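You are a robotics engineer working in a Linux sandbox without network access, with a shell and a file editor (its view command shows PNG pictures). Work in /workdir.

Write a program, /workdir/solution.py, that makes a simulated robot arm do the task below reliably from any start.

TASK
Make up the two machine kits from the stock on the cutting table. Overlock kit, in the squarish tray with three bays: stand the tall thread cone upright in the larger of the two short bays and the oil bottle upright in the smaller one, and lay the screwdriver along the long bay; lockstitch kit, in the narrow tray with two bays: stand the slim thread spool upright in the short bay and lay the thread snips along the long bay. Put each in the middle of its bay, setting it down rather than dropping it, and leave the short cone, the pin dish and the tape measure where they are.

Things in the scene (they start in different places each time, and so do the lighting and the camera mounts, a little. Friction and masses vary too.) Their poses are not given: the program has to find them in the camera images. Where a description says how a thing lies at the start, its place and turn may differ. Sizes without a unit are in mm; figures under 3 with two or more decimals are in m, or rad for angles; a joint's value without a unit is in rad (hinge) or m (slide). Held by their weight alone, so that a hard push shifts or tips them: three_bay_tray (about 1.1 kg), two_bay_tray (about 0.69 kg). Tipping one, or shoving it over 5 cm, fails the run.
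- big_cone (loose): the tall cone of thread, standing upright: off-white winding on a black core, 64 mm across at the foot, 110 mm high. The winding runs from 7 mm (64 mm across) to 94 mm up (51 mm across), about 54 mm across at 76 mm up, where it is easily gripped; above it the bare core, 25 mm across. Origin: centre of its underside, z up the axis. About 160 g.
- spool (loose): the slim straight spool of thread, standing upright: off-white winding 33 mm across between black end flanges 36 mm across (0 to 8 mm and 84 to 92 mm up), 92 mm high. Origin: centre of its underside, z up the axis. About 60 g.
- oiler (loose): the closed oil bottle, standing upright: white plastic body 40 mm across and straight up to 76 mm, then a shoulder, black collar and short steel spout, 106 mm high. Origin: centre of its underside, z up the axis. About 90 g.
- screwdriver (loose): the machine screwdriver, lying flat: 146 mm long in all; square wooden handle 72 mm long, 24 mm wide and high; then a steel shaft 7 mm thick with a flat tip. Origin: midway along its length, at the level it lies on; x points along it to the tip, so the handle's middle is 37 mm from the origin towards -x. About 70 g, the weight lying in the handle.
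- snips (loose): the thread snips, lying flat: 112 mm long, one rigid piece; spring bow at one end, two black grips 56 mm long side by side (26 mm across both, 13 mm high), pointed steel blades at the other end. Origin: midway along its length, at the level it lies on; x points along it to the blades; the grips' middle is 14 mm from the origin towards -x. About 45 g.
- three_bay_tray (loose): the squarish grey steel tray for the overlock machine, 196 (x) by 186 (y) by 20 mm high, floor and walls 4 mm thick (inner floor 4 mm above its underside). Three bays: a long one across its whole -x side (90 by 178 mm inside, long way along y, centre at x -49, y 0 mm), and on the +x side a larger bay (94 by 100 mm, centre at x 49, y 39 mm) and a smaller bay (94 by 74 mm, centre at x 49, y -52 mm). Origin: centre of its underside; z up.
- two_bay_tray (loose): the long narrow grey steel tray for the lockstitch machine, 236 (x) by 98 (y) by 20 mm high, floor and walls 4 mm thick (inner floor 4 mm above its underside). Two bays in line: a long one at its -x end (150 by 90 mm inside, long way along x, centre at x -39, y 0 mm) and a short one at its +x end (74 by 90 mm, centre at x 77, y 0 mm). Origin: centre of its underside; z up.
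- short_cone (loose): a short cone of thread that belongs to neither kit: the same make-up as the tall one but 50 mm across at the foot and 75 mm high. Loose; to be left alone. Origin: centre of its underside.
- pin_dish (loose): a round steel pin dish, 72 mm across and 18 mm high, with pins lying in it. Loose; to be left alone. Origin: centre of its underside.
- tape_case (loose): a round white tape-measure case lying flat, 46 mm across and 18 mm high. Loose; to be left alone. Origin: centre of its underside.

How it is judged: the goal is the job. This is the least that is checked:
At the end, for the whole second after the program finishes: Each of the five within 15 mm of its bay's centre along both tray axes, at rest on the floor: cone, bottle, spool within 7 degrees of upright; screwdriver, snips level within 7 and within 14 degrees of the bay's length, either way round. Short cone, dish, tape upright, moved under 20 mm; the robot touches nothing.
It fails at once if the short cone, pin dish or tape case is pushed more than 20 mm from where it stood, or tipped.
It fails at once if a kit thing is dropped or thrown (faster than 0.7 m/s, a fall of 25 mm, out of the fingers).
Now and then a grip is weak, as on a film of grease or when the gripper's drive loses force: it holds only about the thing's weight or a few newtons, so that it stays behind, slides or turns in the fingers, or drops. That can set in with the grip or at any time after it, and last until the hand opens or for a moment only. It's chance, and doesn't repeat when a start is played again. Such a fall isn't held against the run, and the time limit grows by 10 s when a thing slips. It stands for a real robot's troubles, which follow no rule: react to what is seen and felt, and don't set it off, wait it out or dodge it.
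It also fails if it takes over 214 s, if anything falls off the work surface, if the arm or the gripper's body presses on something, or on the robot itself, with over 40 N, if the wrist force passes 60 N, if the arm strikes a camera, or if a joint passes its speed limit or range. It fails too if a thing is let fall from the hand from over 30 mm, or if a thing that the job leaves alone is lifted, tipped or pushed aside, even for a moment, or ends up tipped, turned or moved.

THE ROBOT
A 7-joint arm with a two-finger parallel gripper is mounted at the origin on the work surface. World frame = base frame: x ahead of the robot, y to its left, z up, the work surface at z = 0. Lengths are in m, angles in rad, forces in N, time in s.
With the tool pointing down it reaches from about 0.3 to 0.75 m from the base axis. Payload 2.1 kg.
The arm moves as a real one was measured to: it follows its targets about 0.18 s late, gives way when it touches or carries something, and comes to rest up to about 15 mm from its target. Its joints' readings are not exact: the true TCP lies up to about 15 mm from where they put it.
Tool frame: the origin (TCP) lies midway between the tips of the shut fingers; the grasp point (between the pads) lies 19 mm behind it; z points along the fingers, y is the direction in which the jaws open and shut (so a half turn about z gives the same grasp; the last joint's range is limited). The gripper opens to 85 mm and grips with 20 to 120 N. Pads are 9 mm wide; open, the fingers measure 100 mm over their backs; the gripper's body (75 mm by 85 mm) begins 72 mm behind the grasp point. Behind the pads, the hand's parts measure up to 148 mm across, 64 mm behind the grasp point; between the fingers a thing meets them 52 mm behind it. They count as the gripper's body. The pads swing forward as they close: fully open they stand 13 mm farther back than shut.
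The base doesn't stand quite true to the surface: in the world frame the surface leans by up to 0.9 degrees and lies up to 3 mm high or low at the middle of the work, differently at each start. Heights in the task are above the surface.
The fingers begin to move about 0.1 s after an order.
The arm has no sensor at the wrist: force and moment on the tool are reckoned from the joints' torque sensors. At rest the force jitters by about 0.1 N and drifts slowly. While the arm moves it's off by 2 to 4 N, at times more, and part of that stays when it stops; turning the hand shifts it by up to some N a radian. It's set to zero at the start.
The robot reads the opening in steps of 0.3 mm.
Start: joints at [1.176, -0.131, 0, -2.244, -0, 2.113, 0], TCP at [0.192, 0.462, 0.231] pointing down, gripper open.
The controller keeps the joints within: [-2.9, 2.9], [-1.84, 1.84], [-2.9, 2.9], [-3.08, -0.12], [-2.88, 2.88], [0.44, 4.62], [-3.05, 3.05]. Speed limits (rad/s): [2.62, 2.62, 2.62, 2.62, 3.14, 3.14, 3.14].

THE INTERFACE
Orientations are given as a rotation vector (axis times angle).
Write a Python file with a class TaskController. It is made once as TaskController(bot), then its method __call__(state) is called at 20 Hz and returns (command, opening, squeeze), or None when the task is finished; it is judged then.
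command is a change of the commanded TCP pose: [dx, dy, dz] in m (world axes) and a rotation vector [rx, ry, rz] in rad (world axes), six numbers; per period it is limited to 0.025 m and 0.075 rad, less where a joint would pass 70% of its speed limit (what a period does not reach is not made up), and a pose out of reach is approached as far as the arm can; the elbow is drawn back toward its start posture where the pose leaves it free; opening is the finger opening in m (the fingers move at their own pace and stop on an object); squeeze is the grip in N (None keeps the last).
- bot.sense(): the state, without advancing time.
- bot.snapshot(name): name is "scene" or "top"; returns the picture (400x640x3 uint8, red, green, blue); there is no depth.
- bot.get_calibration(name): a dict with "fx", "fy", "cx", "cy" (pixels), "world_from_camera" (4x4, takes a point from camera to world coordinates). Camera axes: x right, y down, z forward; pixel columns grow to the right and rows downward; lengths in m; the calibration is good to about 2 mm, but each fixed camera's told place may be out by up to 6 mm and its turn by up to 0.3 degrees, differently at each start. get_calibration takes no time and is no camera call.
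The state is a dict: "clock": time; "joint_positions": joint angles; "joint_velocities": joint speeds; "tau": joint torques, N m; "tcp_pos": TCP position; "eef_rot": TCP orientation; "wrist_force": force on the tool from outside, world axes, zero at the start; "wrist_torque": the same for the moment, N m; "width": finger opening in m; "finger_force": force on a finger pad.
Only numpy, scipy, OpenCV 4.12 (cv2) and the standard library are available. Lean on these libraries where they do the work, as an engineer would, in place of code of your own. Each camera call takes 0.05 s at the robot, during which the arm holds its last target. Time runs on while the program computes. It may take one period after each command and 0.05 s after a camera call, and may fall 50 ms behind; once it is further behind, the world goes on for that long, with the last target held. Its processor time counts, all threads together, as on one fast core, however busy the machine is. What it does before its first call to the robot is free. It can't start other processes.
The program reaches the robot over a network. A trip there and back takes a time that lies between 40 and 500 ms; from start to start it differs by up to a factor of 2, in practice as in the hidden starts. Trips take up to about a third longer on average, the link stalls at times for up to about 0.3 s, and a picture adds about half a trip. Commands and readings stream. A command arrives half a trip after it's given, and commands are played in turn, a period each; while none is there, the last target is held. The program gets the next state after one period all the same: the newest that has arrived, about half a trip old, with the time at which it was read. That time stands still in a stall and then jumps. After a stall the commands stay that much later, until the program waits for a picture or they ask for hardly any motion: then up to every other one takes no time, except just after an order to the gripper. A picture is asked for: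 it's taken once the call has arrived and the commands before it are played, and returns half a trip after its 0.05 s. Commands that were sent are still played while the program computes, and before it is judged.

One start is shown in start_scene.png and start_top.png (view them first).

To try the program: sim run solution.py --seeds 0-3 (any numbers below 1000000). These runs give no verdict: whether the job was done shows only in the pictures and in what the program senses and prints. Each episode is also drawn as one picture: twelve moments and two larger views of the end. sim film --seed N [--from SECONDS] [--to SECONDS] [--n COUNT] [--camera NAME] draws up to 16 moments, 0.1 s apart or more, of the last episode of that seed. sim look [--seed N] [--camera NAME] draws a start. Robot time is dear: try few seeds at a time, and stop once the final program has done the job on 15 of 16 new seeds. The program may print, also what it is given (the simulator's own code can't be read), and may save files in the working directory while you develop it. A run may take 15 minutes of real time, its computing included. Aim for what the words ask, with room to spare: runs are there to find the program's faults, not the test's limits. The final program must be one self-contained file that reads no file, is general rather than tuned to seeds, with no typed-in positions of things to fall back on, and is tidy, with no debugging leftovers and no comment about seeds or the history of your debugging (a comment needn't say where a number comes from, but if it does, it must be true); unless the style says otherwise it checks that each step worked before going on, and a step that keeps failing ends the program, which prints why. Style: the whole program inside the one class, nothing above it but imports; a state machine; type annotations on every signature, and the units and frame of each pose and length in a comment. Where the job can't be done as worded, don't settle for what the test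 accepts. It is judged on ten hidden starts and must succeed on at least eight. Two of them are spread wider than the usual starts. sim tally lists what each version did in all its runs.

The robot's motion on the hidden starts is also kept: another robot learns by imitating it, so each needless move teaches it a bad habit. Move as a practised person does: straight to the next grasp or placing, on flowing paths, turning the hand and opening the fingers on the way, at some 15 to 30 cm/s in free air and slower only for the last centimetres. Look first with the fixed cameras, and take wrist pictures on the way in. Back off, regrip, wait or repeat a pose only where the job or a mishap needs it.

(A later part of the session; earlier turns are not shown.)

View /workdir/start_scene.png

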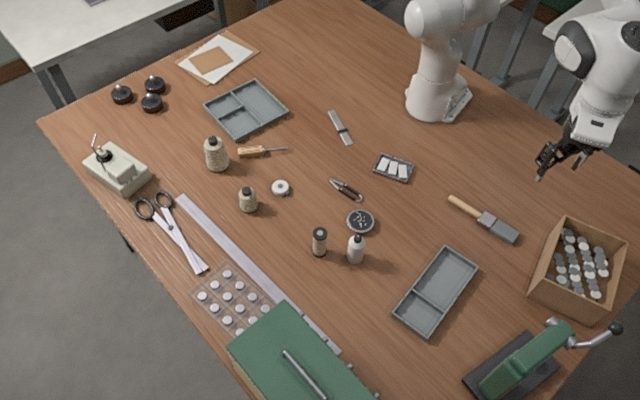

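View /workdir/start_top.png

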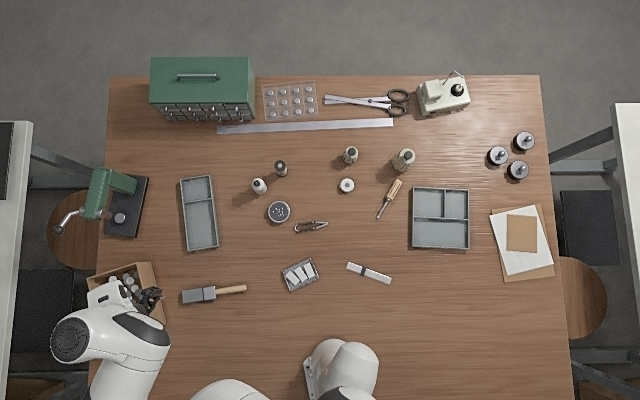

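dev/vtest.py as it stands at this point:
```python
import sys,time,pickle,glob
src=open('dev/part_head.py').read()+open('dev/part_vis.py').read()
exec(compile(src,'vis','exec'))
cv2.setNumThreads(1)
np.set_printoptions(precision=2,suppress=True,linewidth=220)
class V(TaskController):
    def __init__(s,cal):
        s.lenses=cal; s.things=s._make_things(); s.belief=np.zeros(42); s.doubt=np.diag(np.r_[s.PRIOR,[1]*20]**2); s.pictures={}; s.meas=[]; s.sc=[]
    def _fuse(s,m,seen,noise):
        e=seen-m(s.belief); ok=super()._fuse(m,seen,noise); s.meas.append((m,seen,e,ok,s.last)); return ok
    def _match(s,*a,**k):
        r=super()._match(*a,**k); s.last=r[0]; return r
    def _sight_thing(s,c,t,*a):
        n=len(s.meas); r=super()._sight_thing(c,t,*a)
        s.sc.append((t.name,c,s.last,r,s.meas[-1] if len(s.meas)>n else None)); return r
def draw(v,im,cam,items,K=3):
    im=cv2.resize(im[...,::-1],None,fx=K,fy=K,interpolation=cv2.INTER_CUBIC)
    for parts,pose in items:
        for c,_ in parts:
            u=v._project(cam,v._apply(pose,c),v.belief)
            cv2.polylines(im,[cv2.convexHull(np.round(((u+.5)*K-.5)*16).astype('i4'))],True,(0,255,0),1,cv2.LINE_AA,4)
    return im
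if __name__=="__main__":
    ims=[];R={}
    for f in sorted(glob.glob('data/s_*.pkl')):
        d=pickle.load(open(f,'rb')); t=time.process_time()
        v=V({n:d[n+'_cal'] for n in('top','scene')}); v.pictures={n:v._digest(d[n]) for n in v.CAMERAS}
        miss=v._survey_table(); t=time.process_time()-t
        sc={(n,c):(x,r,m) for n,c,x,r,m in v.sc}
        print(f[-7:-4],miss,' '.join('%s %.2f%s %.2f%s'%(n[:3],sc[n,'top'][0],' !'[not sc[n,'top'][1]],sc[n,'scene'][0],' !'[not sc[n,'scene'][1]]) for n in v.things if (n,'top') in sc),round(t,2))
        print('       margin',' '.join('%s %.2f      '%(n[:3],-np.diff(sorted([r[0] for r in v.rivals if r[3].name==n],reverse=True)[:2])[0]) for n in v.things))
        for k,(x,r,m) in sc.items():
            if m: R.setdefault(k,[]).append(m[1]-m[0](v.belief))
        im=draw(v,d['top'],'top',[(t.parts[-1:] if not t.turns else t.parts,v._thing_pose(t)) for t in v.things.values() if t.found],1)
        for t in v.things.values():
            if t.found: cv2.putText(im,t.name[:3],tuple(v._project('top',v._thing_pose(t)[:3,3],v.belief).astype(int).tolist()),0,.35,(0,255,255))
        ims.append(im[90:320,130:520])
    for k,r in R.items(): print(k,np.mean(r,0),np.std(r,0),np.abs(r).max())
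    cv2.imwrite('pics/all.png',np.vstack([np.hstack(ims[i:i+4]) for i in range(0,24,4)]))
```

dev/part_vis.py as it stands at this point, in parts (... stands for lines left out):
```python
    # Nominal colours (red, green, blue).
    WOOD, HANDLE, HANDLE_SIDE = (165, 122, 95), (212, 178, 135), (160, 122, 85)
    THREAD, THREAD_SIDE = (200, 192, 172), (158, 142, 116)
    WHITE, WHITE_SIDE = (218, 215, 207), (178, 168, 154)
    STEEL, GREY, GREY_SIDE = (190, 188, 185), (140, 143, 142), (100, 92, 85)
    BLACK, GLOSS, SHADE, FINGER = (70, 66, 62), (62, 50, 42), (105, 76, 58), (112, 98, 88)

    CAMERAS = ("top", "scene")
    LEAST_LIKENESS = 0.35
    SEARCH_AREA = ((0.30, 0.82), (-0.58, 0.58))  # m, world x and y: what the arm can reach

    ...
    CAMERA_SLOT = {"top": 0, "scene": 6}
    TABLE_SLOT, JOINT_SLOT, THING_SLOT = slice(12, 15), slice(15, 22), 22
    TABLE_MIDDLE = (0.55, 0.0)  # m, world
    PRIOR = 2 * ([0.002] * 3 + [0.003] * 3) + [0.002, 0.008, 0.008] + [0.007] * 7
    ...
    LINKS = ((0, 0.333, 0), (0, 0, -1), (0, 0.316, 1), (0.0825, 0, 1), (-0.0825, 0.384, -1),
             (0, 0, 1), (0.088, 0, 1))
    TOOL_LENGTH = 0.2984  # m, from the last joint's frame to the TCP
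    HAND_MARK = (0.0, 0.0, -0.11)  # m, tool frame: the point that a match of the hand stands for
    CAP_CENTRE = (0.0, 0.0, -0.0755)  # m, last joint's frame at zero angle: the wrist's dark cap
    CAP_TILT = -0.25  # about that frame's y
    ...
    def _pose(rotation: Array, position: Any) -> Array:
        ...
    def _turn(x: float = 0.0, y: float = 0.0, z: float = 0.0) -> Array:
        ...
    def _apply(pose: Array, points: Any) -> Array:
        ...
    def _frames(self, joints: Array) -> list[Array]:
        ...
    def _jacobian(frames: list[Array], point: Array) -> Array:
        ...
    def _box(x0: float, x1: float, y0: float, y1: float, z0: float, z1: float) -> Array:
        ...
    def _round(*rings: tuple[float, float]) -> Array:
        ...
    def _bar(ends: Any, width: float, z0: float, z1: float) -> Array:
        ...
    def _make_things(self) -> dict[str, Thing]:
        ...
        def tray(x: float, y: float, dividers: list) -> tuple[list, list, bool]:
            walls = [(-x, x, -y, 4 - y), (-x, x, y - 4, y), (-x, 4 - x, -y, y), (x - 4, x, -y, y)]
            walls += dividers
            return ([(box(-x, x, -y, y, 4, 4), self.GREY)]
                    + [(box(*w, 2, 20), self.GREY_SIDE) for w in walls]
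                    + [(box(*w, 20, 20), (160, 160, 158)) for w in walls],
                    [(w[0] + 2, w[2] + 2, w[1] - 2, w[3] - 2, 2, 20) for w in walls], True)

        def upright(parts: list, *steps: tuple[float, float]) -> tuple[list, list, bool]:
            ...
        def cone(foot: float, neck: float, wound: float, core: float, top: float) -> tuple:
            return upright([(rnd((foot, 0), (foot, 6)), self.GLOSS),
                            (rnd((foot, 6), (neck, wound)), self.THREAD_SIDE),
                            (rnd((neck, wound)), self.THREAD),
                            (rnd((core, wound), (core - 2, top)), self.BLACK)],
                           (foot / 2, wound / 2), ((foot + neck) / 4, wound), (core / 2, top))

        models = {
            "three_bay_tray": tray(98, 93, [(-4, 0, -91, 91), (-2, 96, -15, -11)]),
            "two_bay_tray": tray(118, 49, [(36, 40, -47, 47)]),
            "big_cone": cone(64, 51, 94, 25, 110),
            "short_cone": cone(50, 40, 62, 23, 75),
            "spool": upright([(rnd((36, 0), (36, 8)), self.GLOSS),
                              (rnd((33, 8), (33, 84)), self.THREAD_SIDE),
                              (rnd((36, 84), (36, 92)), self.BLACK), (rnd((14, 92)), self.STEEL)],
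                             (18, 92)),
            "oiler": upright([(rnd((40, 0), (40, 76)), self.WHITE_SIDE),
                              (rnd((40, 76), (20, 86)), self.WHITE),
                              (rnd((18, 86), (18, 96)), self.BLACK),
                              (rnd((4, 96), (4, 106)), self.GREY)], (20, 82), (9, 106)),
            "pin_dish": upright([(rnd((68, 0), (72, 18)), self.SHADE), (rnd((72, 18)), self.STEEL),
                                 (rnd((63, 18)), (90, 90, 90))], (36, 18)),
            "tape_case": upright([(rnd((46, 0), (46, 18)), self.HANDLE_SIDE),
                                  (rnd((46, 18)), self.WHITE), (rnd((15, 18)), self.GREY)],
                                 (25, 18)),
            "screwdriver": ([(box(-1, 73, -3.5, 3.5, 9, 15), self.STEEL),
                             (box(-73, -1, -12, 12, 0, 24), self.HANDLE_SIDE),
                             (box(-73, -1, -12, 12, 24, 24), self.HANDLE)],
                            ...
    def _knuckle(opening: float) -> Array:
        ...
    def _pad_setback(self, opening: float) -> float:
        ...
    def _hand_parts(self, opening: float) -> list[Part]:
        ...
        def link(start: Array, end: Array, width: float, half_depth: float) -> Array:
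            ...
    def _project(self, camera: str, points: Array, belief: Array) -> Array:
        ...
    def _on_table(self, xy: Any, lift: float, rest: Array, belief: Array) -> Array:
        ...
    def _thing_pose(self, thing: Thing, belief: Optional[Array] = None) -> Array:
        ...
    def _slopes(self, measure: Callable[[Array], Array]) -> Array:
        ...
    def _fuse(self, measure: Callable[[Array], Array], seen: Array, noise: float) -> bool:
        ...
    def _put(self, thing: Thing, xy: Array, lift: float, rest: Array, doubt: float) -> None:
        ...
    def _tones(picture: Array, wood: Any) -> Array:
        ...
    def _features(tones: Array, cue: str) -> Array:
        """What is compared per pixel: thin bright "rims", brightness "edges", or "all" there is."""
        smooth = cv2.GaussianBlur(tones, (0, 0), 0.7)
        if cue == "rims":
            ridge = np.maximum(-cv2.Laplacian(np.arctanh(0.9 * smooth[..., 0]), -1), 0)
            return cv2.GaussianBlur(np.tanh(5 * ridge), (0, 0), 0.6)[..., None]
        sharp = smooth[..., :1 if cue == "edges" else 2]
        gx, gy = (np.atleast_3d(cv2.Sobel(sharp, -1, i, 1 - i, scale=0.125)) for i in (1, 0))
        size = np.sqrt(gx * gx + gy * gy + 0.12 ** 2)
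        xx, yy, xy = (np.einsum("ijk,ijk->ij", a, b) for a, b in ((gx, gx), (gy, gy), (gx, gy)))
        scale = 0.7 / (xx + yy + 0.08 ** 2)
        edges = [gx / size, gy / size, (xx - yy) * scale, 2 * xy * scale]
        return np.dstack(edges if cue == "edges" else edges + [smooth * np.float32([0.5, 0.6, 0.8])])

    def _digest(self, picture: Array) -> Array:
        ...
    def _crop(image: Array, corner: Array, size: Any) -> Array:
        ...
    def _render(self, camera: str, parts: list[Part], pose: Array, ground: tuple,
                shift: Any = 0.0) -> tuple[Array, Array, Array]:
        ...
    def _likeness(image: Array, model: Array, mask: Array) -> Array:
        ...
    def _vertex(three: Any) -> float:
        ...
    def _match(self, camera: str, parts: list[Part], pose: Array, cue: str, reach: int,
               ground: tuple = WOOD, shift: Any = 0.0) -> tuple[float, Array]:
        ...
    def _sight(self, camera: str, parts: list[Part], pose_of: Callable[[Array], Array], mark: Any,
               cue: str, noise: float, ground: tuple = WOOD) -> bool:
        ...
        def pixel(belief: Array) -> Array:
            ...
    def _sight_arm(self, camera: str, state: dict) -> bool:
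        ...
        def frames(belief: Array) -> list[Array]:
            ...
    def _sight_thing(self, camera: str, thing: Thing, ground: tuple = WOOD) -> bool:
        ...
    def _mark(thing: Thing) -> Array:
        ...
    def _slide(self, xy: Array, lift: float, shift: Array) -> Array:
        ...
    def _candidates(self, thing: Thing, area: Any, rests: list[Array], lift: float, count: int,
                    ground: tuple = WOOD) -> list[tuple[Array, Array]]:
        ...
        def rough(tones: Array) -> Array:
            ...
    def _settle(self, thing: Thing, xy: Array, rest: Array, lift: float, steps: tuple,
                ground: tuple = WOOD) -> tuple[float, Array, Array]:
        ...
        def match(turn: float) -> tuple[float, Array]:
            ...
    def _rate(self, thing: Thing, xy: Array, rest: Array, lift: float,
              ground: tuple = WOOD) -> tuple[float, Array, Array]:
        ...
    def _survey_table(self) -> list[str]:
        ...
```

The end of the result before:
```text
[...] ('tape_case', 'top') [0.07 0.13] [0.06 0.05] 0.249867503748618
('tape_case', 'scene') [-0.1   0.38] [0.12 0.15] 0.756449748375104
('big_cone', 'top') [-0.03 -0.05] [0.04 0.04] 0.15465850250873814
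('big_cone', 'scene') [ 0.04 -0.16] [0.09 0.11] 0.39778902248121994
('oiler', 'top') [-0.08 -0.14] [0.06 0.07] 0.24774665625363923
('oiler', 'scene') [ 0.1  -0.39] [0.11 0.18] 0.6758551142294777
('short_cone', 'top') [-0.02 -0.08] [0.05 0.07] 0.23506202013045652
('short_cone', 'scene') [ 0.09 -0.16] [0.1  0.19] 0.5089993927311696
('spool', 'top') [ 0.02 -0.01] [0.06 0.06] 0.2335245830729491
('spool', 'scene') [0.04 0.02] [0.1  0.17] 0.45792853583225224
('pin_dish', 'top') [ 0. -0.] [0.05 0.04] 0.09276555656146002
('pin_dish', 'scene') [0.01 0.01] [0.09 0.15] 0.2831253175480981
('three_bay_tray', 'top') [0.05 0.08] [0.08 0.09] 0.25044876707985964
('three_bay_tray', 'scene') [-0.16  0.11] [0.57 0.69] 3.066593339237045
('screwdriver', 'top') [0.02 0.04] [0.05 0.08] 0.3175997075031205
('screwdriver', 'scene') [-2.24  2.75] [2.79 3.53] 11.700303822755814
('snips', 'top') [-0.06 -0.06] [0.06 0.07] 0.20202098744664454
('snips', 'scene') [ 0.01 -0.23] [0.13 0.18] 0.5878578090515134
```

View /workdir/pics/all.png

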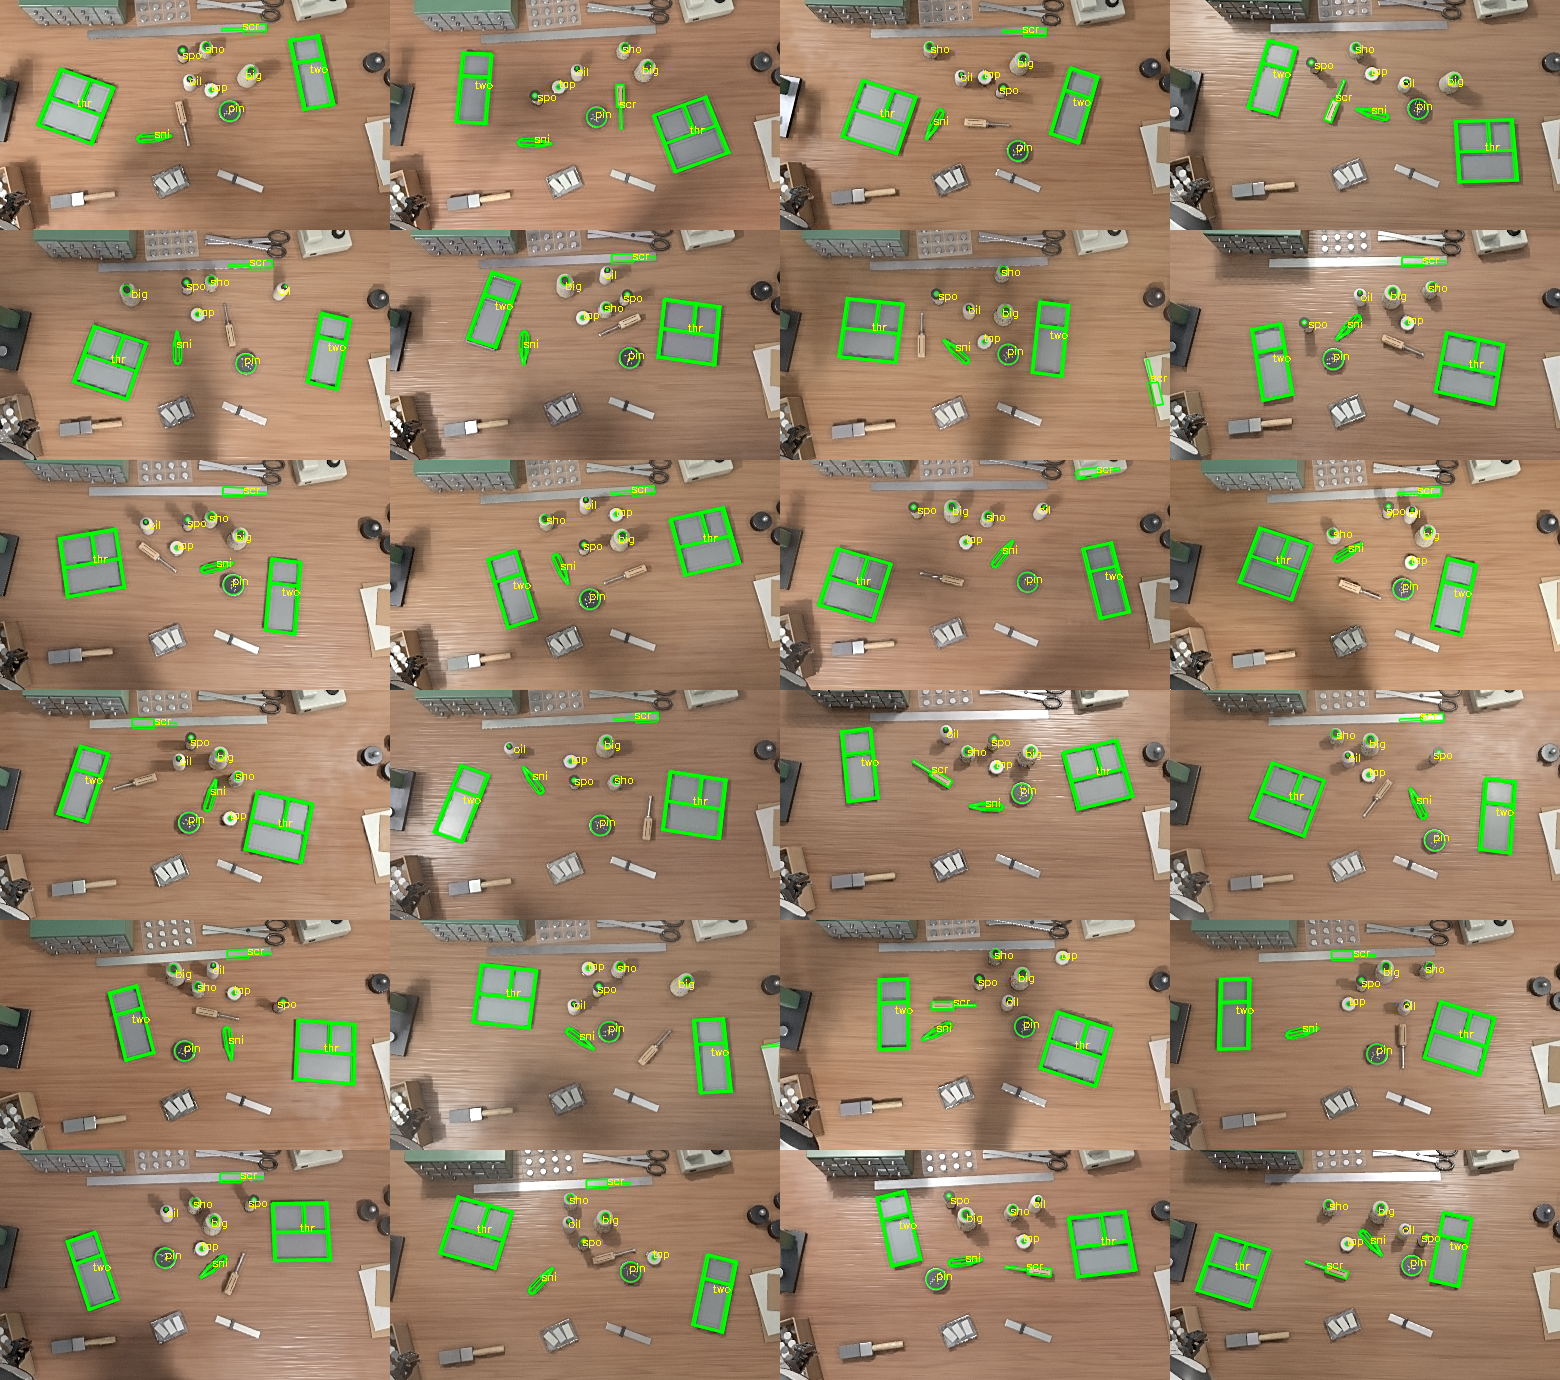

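```bash
cd /workdir; cat > dev/t3.py <<'E'
import sys; sys.path.insert(0,'dev')
from vtest import *
rows=[]
for s in(0,8,10,13,15,19):
    d=pickle.load(open(f'data/s_{s:03d}.pkl','rb'))
    v=V({n:d[n+'_cal'] for n in('top','scene')}); v.pictures={n:v._digest(d[n]) for n in v.CAMERAS}
    t=v.things['screwdriver']
    c=v._candidates(t,((.4,.66),(-.27,.27)),[v._turn(z=y) for y in np.arange(24)*np.pi/12],0,8)
    r=max((v._rate(t,*v._settle(t,xy,rest,0,(.08,))[1:],0) for xy,rest in c),key=lambda r:r[0]); print(r[0])
    row=[]
    for cam in v.CAMERAS:
        to,m,lo=v._render(cam,t.parts,v._on_table(r[1],0,r[2],v.belief),v.WOOD)
        g=lambda x:np.clip(np.dstack([x[...,0]*.5+.5,x[...,1],x[...,2]])*255,0,255).astype('u1')
        row+=[v._crop(d[cam],lo-3,(66,66))[...,::-1],g(v._crop(v.pictures[cam],lo-3,(66,66))),g(v._crop(to,np.array([-3,-3]),(66,66)))]
    rows.append(np.hstack(row))
cv2.imwrite('pics/f.png',cv2.resize(np.vstack(rows),None,fx=3.5,fy=3.5,interpolation=cv2.INTER_NEAREST))
rows=[]
for s,name in((2,'three_bay_tray'),(5,'two_bay_tray'),(4,'two_bay_tray')):
    d=pickle.load(open(f'data/s_{s:03d}.pkl','rb'))
    v=V({n:d[n+'_cal'] for n in('top','scene')}); v.pictures={n:v._digest(d[n]) for n in v.CAMERAS}; v._survey_table(); print(v.belief[:15]*1000)
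    t=v.things[name];row=[]
    for cam in v.CAMERAS:
        im=draw(v,d[cam],cam,[(t.parts[-5:],v._thing_pose(t))],4); u=v._project(cam,v._thing_pose(t)[:3,3],v.belief)
        row.append(v._crop(im,np.round(u*4-240),(480,480)))
    rows.append(np.vstack(row))
cv2.imwrite('pics/avg.png',np.hstack(rows))
E
python3 dev/t3.py
```

View /workdir/pics/f.png

View /workdir/pics/avg.png

```text
0.33005903959274296
0.29751362800598147
0.6381891131401062
0.6837395668029785
0.6270639300346375
0.3566395461559296
[ 0.92  1.47  0.99 -2.28  1.81 -3.12 -2.46 -0.38  0.34  2.94 -2.28  2.55  0.25  5.03 14.2 ]
[-0.9  -0.5   1.64  0.57 -0.9   1.49  0.78 -0.05 -2.15 -0.78  1.11 -1.97  0.21 -0.43  9.89]
[-0.58  0.41  1.75 -1.19 -0.3   2.91  1.89 -1.81 -1.54  1.35  0.37 -4.78  0.83 -1.56 -1.21]
```

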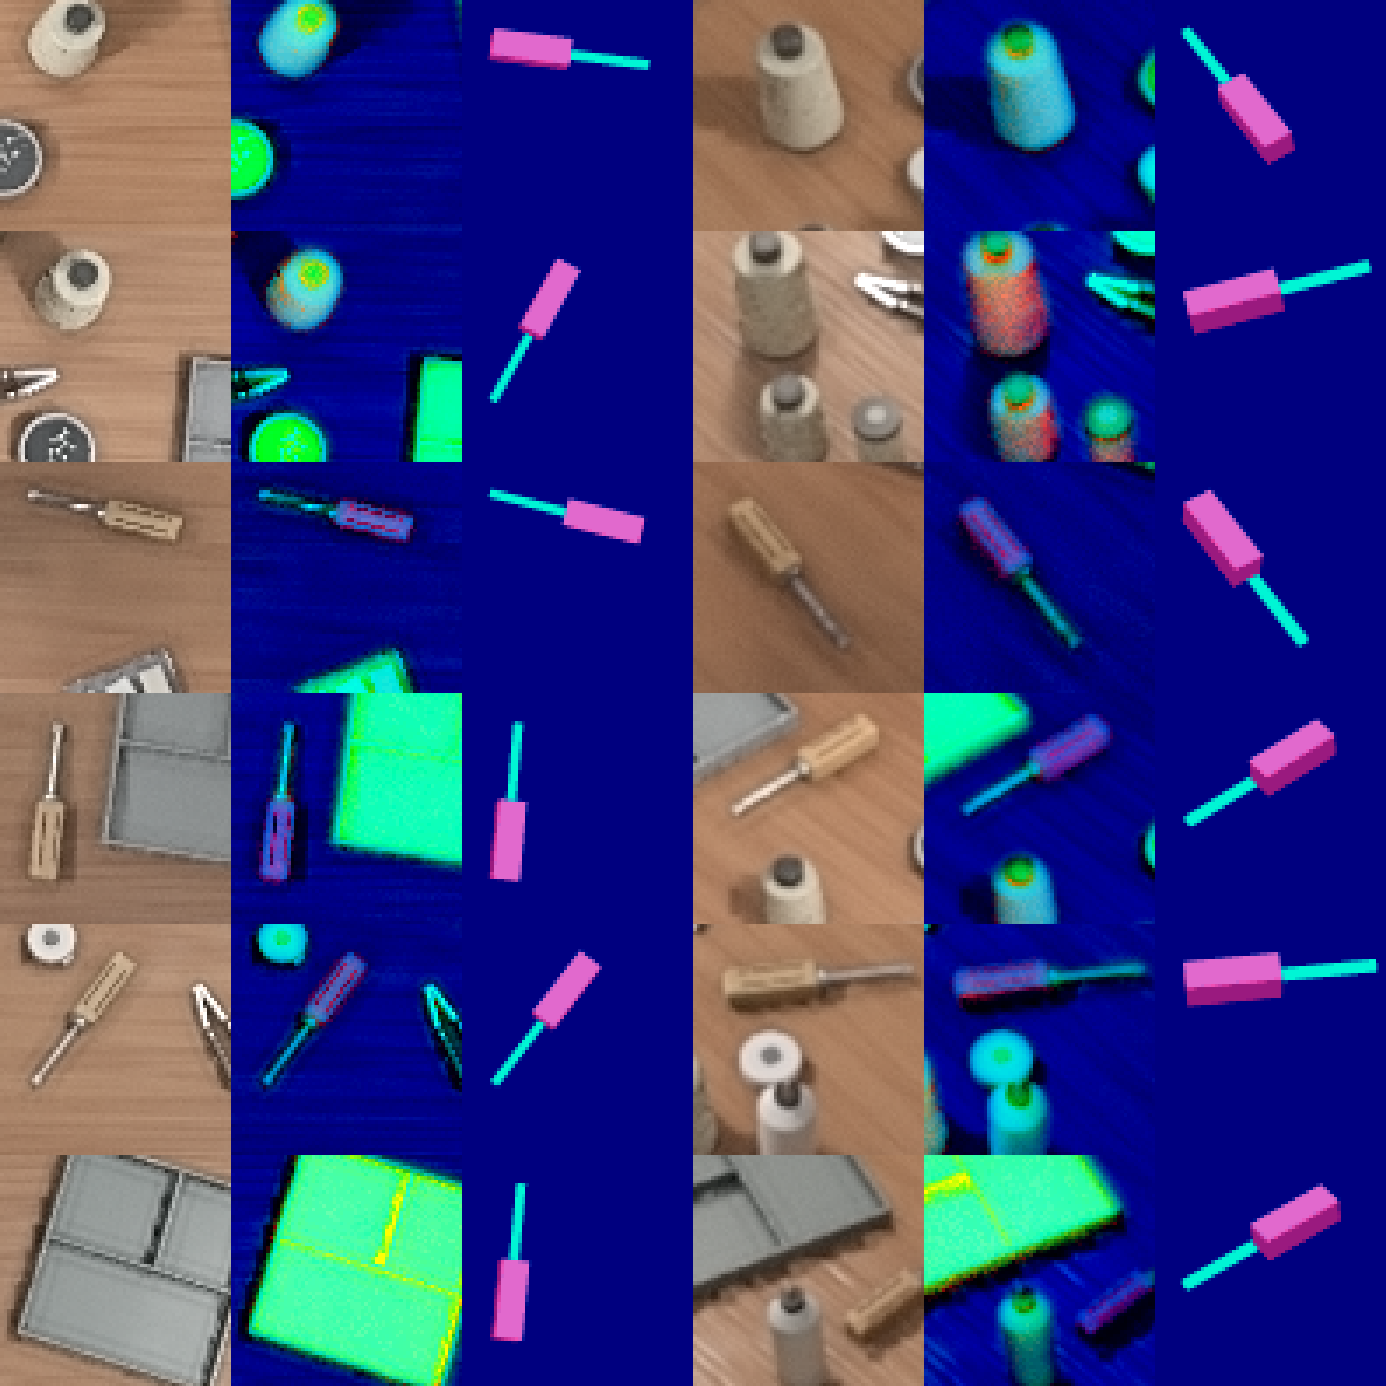

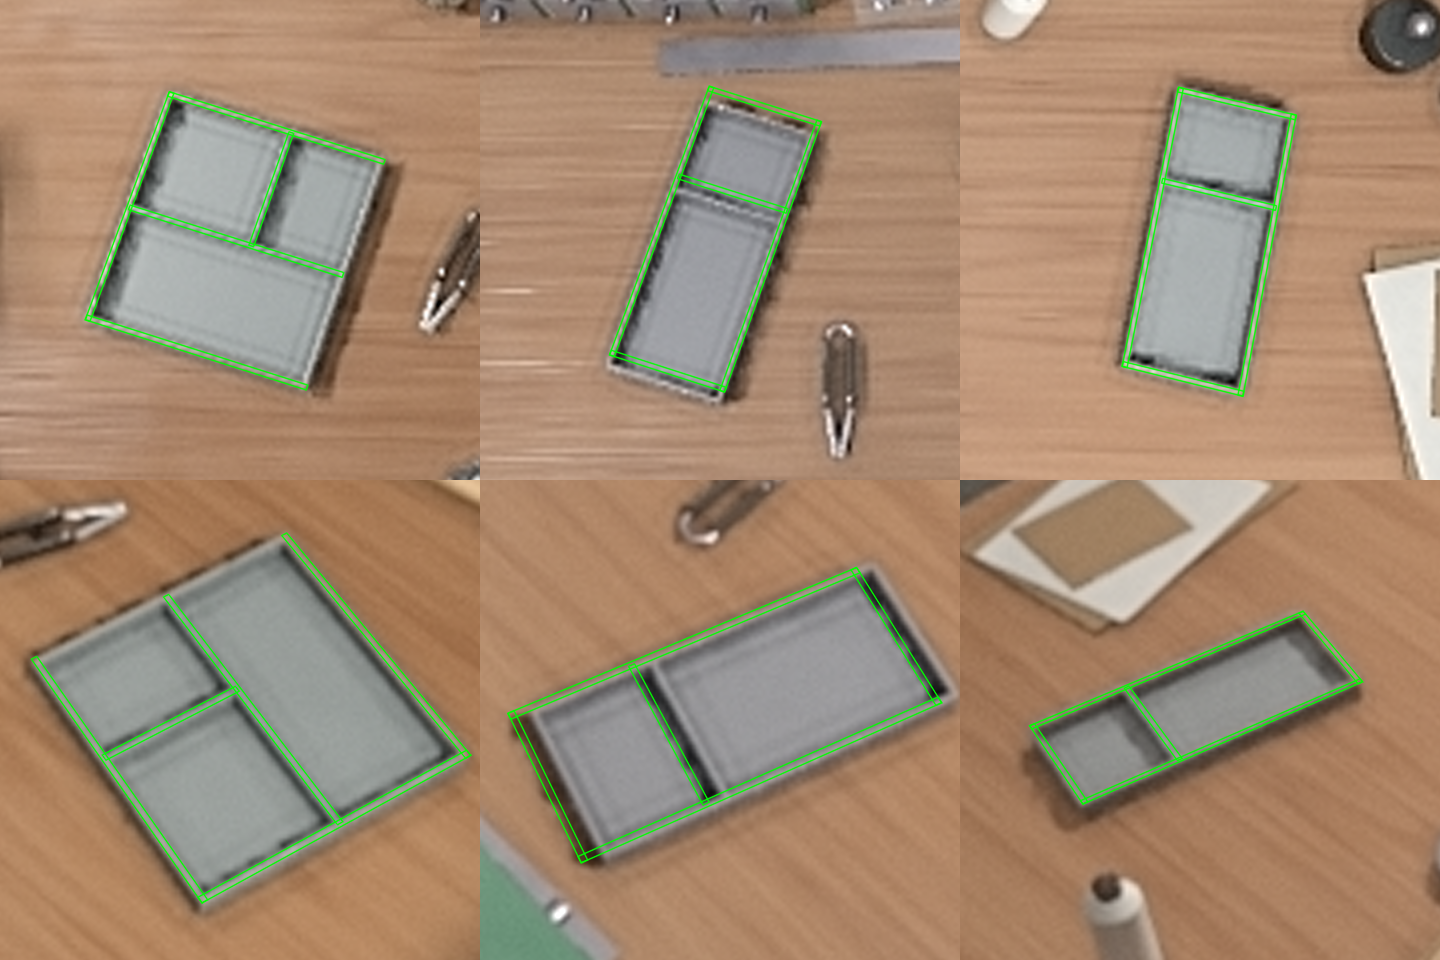

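```bash
cd /workdir; python3 - <<'E'
s=open('dev/part_vis.py').read()
s=s.replace("(212, 178, 135), (160, 122, 85)","(196, 153, 113), (140, 102, 72)")
s=s.replace('''[(box(-1, 73, -3.5, 3.5, 9, 15), self.STEEL),
                             (box(-73, -1, -12, 12, 0, 24), self.HANDLE_SIDE),
                             (box(-73, -1, -12, 12, 24, 24), self.HANDLE)],''','''[(box(-1, 73, -3.5, 3.5, 9, 15), self.SHAFT),
                             (box(-1, 5, -6, 6, 7, 17), self.SHAFT),
                             (box(-73, -1, -12, 12, 0, 24), self.HANDLE_SIDE),
                             (box(-73, -1, -12, 12, 24, 24), self.HANDLE)]
                            + [(box(-63, -13, 4.5 * s, 6 * s, 24, 24), self.HANDLE_SIDE)
                               for s in (-1, 1)],''')
s=s.replace("STEEL, GREY, GREY_SIDE = (190, 188, 185), (140, 143, 142), (100, 92, 85)","STEEL, SHAFT, GREY = (190, 188, 185), (172, 155, 143), (140, 143, 142)\n    TRAY, RIM = (120, 122, 122), (170, 170, 170)")
s=s.replace('''[(box(-x, x, -y, y, 4, 4), self.GREY)]
                    + [(box(*w, 2, 20), self.GREY_SIDE) for w in walls]
                    + [(box(*w, 20, 20), (160, 160, 158)) for w in walls]''','''[(box(-x, x, -y, y, 20, 20), self.TRAY)]
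                    + [(box(*w, 20, 20), self.RIM) for w in walls]''')
s=s.replace("return cv2.GaussianBlur(np.tanh(5 * ridge), (0, 0), 0.6)[..., None]","return np.dstack([cv2.GaussianBlur(np.tanh(5 * ridge), (0, 0), 0.6),\n                              0.4 * smooth[..., 1]])")
s=s.replace("(rnd((46, 0), (46, 18)), self.HANDLE_SIDE)","(rnd((46, 0), (46, 18)), self.SHADE)")
open('dev/part_vis.py','w').write(s)
E
python3 dev/vtest.py
```

View /workdir/pics/all.png

```text
000 [] thr 0.88  0.93  two 0.94  0.93  big 0.85  0.80  sho 0.82  0.75  spo 0.82  0.76  oil 0.87  0.75  pin 0.80  0.81  tap 0.90  0.72  scr 0.67  0.65  sni 0.65  0.69  1.0
       margin thr 0.04       two 0.02       big 0.42       sho 0.13       spo 0.34       oil 0.10       pin 0.19       tap 0.20       scr 0.14       sni 0.38      
001 [] thr 0.85  0.88  two 0.92  0.93  big 0.86  0.77  sho 0.85  0.77  spo 0.84  0.79  oil 0.89  0.79  pin 0.79  0.83  tap 0.88  0.90  scr 0.73  0.66  sni 0.65  0.71  0.9
       margin thr 0.02       two 0.03       big 0.39       sho 0.05       spo 0.37       oil 0.15       pin 0.21       tap 0.29       scr 0.26       sni 0.30      
002 [] thr 0.89  0.91  two 0.89  0.92  big 0.83  0.81  sho 0.79  0.80  spo 0.79  0.82  oil 0.85  0.86  pin 0.79  0.82  tap 0.88  0.77  scr 0.62  0.56  sni 0.70  0.72  0.9
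       margin thr 0.03       two 0.02       big 0.40       sho 0.10       spo 0.38       oil 0.17       pin 0.21       tap 0.18       scr 0.09       sni 0.23      
003 [] thr 0.94  0.95  two 0.89  0.93  big 0.85  0.84  sho 0.81  0.85  spo 0.77  0.86  oil 0.84  0.84  pin 0.79  0.59  tap 0.89  0.80  scr 0.69  0.40  sni 0.63  0.71  0.89
       margin thr 0.03       two 0.02       big 0.40       sho 0.11       spo 0.37       oil 0.16       pin 0.12       tap 0.17       scr 0.17       sni 0.29      
004 [] thr 0.88  0.91  two 0.89  0.89  big 0.84  0.79  sho 0.82  0.69  spo 0.85  0.71  oil 0.85  0.63  pin 0.76  0.80  tap 0.90  0.90  scr 0.54  0.66  sni 0.61  0.71  0.88
       margin thr 0.03       two 0.03       big 0.28       sho 0.11       spo 0.37       oil 0.14       pin 0.17       tap 0.34       scr 0.19       sni 0.30      
005 [] thr 0.92  0.92  two 0.87  0.92  big 0.85  0.79  sho 0.85  0.72  spo 0.79  0.75  oil 0.85  0.82  pin 0.75  0.79  tap 0.89  0.85  scr 0.62  0.56  sni 0.69  0.73  0.91
       margin thr 0.03       two 0.03       big 0.41       sho 0.14       spo 0.34       oil 0.10       pin 0.19       tap 0.24       scr 0.19       sni 0.37      
006 [] thr 0.92  0.92  two 0.92  0.89  big 0.88  0.77  sho 0.72  0.77  spo 0.85  0.74  oil 0.92  0.78  pin 0.80  0.82  tap 0.89  0.87  scr 0.68  0.66  sni 0.66  0.69  0.91
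       margin thr 0.03       two 0.02       big 0.48       sho 0.02       spo 0.42       oil 0.23       pin 0.32       tap 0.29       scr 0.14       sni 0.33      
007 [] thr 0.92  0.94  two 0.91  0.94  big 0.81  0.78  sho 0.78  0.83  spo 0.82  0.82  oil 0.77  0.88  pin 0.78  0.76  tap 0.87  0.72  scr 0.66  0.52  sni 0.67  0.72  0.92
       margin thr 0.03       two 0.03       big 0.38       sho 0.11       spo 0.33       oil 0.18       pin 0.16       tap 0.16       scr 0.17       sni 0.41      
008 [] thr 0.91  0.92  two 0.90  0.86  big 0.85  0.64  sho 0.80  0.62  spo 0.83  0.62  oil 0.89  0.56  pin 0.80  0.72  tap 0.88  0.89  scr 0.68  0.76  sni 0.75  0.64  0.93
       margin thr 0.04       two 0.03       big 0.35       sho 0.02       spo 0.35       oil 0.10       pin 0.22       tap 0.27       scr 0.25       sni 0.39      
009 [] thr 0.92  0.92  two 0.89  0.90  big 0.85  0.76  sho 0.83  0.77  spo 0.85  0.78  oil 0.72  0.80  pin 0.79  0.80  tap 0.89  0.81  scr 0.60  0.58  sni 0.73  0.74  0.94
       margin thr 0.03       two 0.02       big 0.40       sho 0.15       spo 0.38       oil 0.08       pin 0.22       tap 0.25       scr 0.25       sni 0.42      
010 [] thr 0.87  0.91  two 0.88  0.90  big 0.86  0.78  sho 0.85  0.76  spo 0.83  0.80  oil 0.88  0.82  pin 0.79  0.77  tap 0.88  0.85  scr 0.61  0.70  sni 0.63  0.70  0.91
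       margin thr 0.03       two 0.02       big 0.40       sho 0.11       spo 0.36       oil 0.14       pin 0.21       tap 0.25       scr 0.19       sni 0.31      
011 [] thr 0.85  0.91  two 0.89  0.88  big 0.85  0.64  sho 0.87  0.61  spo 0.82  0.65  oil 0.83  0.68  pin 0.79  0.80  tap 0.89  0.86  scr 0.63  0.66  sni 0.75  0.62  0.92
       margin thr 0.03       two 0.03       big 0.35       sho 0.12       spo 0.32       oil 0.09       pin 0.21       tap 0.30       scr 0.24       sni 0.41      
012 [] thr 0.91  0.91  two 0.89  0.91  big 0.83  0.73  sho 0.82  0.55  spo 0.81  0.67  oil 0.83  0.81  pin 0.79  0.81  tap 0.88  0.88  scr 0.66  0.66  sni 0.70  0.73  0.93
       margin thr 0.03       two 0.02       big 0.38       sho 0.01       spo 0.37       oil 0.19       pin 0.31       tap 0.30       scr 0.16       sni 0.33      
013 [] thr 0.94  0.93  two 0.86  0.94  big 0.87  0.80  sho 0.85  0.79  spo 0.83  0.83  oil 0.76  0.78  pin 0.81  0.82  tap 0.90  0.83  scr 0.74  0.59  sni 0.68  0.73  0.91
       margin thr 0.03       two 0.02       big 0.40       sho 0.19       spo 0.34       oil 0.04       pin 0.27       tap 0.19       scr 0.18       sni 0.34      
014 [] thr 0.89  0.93  two 0.91  0.96  big 0.71  0.78  sho 0.80  0.75  spo 0.79  0.71  oil 0.80  0.80  pin 0.76  0.76  tap 0.89  0.83  scr 0.67  0.66  sni 0.66  0.74  0.92
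       margin thr 0.04       two 0.03       big 0.30       sho 0.05       spo 0.35       oil 0.14       pin 0.18       tap 0.20       scr 0.24       sni 0.33      
015 [] thr 0.88  0.93  two 0.89  0.91  big 0.85  0.79  sho 0.79  0.78  spo 0.72  0.71  oil 0.81  0.65  pin 0.77  0.82  tap 0.87  0.75  scr 0.66  0.69  sni 0.69  0.71  0.89
       margin thr 0.03       two 0.03       big 0.41       sho 0.13       spo 0.35       oil 0.11       pin 0.29       tap 0.21       scr 0.25       sni 0.29      
016 [] thr 0.90  0.87  two 0.89  0.92  big 0.68  0.69  sho 0.82  0.51  spo 0.78  0.43  oil 0.76  0.70  pin 0.79  0.81  tap 0.89  0.78  scr 0.65  0.76  sni 0.64  0.62  0.89
       margin thr 0.04       two 0.02       big 0.27       sho 0.06       spo 0.19       oil 0.11       pin 0.25       tap 0.22       scr 0.22       sni 0.31      
017 [] thr 0.93  0.93  two 0.94  0.92  big 0.87  0.83  sho 0.84  0.80  spo 0.80  0.80  oil 0.87  0.78  pin 0.77  0.82  tap 0.86  0.86  scr 0.67  0.60  sni 0.68  0.73  0.89
       margin thr 0.03       two 0.02       big 0.38       sho 0.09       spo 0.35       oil 0.12       pin 0.21       tap 0.22       scr 0.20       sni 0.31      
018 [] thr 0.87  0.89  two 0.91  0.91  big 0.84  0.80  sho 0.68  0.79  spo 0.83  0.77  oil 0.86  0.79  pin 0.80  0.65  tap 0.88  0.86  scr 0.75  0.71  sni 0.65  0.71  0.89
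       margin thr 0.03       two 0.03       big 0.38       sho 0.01       spo 0.38       oil 0.23       pin 0.16       tap 0.23       scr 0.21       sni 0.24      
019 [] thr 0.87  0.90  two 0.93  0.93  big 0.79  0.60  sho 0.73  0.57  spo 0.80  0.61  oil 0.80  0.47  pin 0.73  0.81  tap 0.88  0.84  scr 0.56  0.40! sni 0.63  0.72  0.87
       margin thr 0.03       two 0.02       big 0.24       sho 0.02       spo 0.28       oil 0.08       pin 0.22       tap 0.27       scr 0.00       sni 0.31      
020 [] thr 0.92  0.89  two 0.86  0.91  big 0.86  0.64  sho 0.79  0.68  spo 0.83  0.62  oil 0.89  0.54  pin 0.79  0.78  tap 0.89  0.79  scr 0.68  0.66  sni 0.71  0.64  0.88
       margin thr 0.04       two 0.03       big 0.30       sho 0.07       spo 0.31       oil 0.11       pin 0.23       tap 0.25       scr 0.28       sni 0.37      
021 [] thr 0.88  0.94  two 0.90  0.93  big 0.82  0.81  sho 0.73  0.80  spo 0.76  0.64  oil 0.79  0.80  pin 0.79  0.68  tap 0.87  0.82  scr 0.56  0.45! sni 0.65  0.65  0.89
       margin thr 0.03       two 0.02       big 0.42       sho 0.08       spo 0.23       oil 0.15       pin 0.17       tap 0.20       scr 0.02       sni 0.33      
022 [] thr 0.93  0.95  two 0.89  0.95  big 0.78  0.67  sho 0.81  0.83  spo 0.75  0.78  oil 0.84  0.89  pin 0.78  0.82  tap 0.89  0.79  scr 0.70  0.58  sni 0.72  0.71  0.88
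       margin thr 0.03       two 0.03       big 0.31       sho 0.11       spo 0.32       oil 0.15       pin 0.19       tap 0.19       scr 0.15       sni 0.37      
023 [] thr 0.88  0.95  two 0.88  0.85  big 0.77  0.75  sho 0.81  0.77  spo 0.76  0.48  oil 0.76  0.65  pin 0.74  0.76  tap 0.88  0.88  scr 0.71  0.58  sni 0.61  0.69  0.9
       margin thr 0.03       two 0.02       big 0.34       sho 0.14       spo 0.23       oil 0.06       pin 0.17       tap 0.26       scr 0.12       sni 0.25      
('two_bay_tray', 'top') [0.04 0.  ] [0.07 0.07] 0.16756828047260797
('two_bay_tray', 'scene') [0.06 0.08] [0.17 0.18] 0.4384733246274095
('three_bay_tray', 'top') [ 0.04 -0.03] [0.05 0.07] 0.14165123091183318
('three_bay_tray', 'scene') [0.12 0.02] [0.17 0.15] 0.48689779035348124
('tape_case', 'top') [0.13 0.27] [0.07 0.07] 0.40533863010216464
('tape_case', 'scene') [-0.22  0.75] [0.14 0.17] 1.0604145853424427
('big_cone', 'top') [-0.04 -0.05] [0.04 0.05] 0.16355870443405252
('big_cone', 'scene') [ 0.03 -0.17] [0.1 0.1] 0.4276751991051242
('oiler', 'top') [-0.09 -0.14] [0.05 0.07] 0.24789726374839915
('oiler', 'scene') [ 0.07 -0.42] [0.11 0.15] 0.6548295832736244
('short_cone', 'top') [-0.03 -0.09] [0.05 0.08] 0.2534763777062494
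('short_cone', 'scene') [ 0.07 -0.2 ] [0.09 0.2 ] 0.5392846000774796
('spool', 'top') [ 0.   -0.01] [0.04 0.05] 0.12230452375149525
('spool', 'scene') [ 0.02 -0.02] [0.1  0.12] 0.2170588895534422
('pin_dish', 'top') [-0.    0.01] [0.05 0.04] 0.0987897880565356
('pin_dish', 'scene') [-0.01  0.01] [0.09 0.16] 0.3334991847479216
('screwdriver', 'top') [0.02 0.09] [0.1  0.11] 0.3883714302739065
('screwdriver', 'scene') [-0.49  0.68] [1.29 1.5 ] 6.032526805996895
('snips', 'top') [-0.06 -0.06] [0.05 0.07] 0.23142556481477072
('snips', 'scene') [ 0.   -0.24] [0.14 0.19] 0.6332452726660449
```

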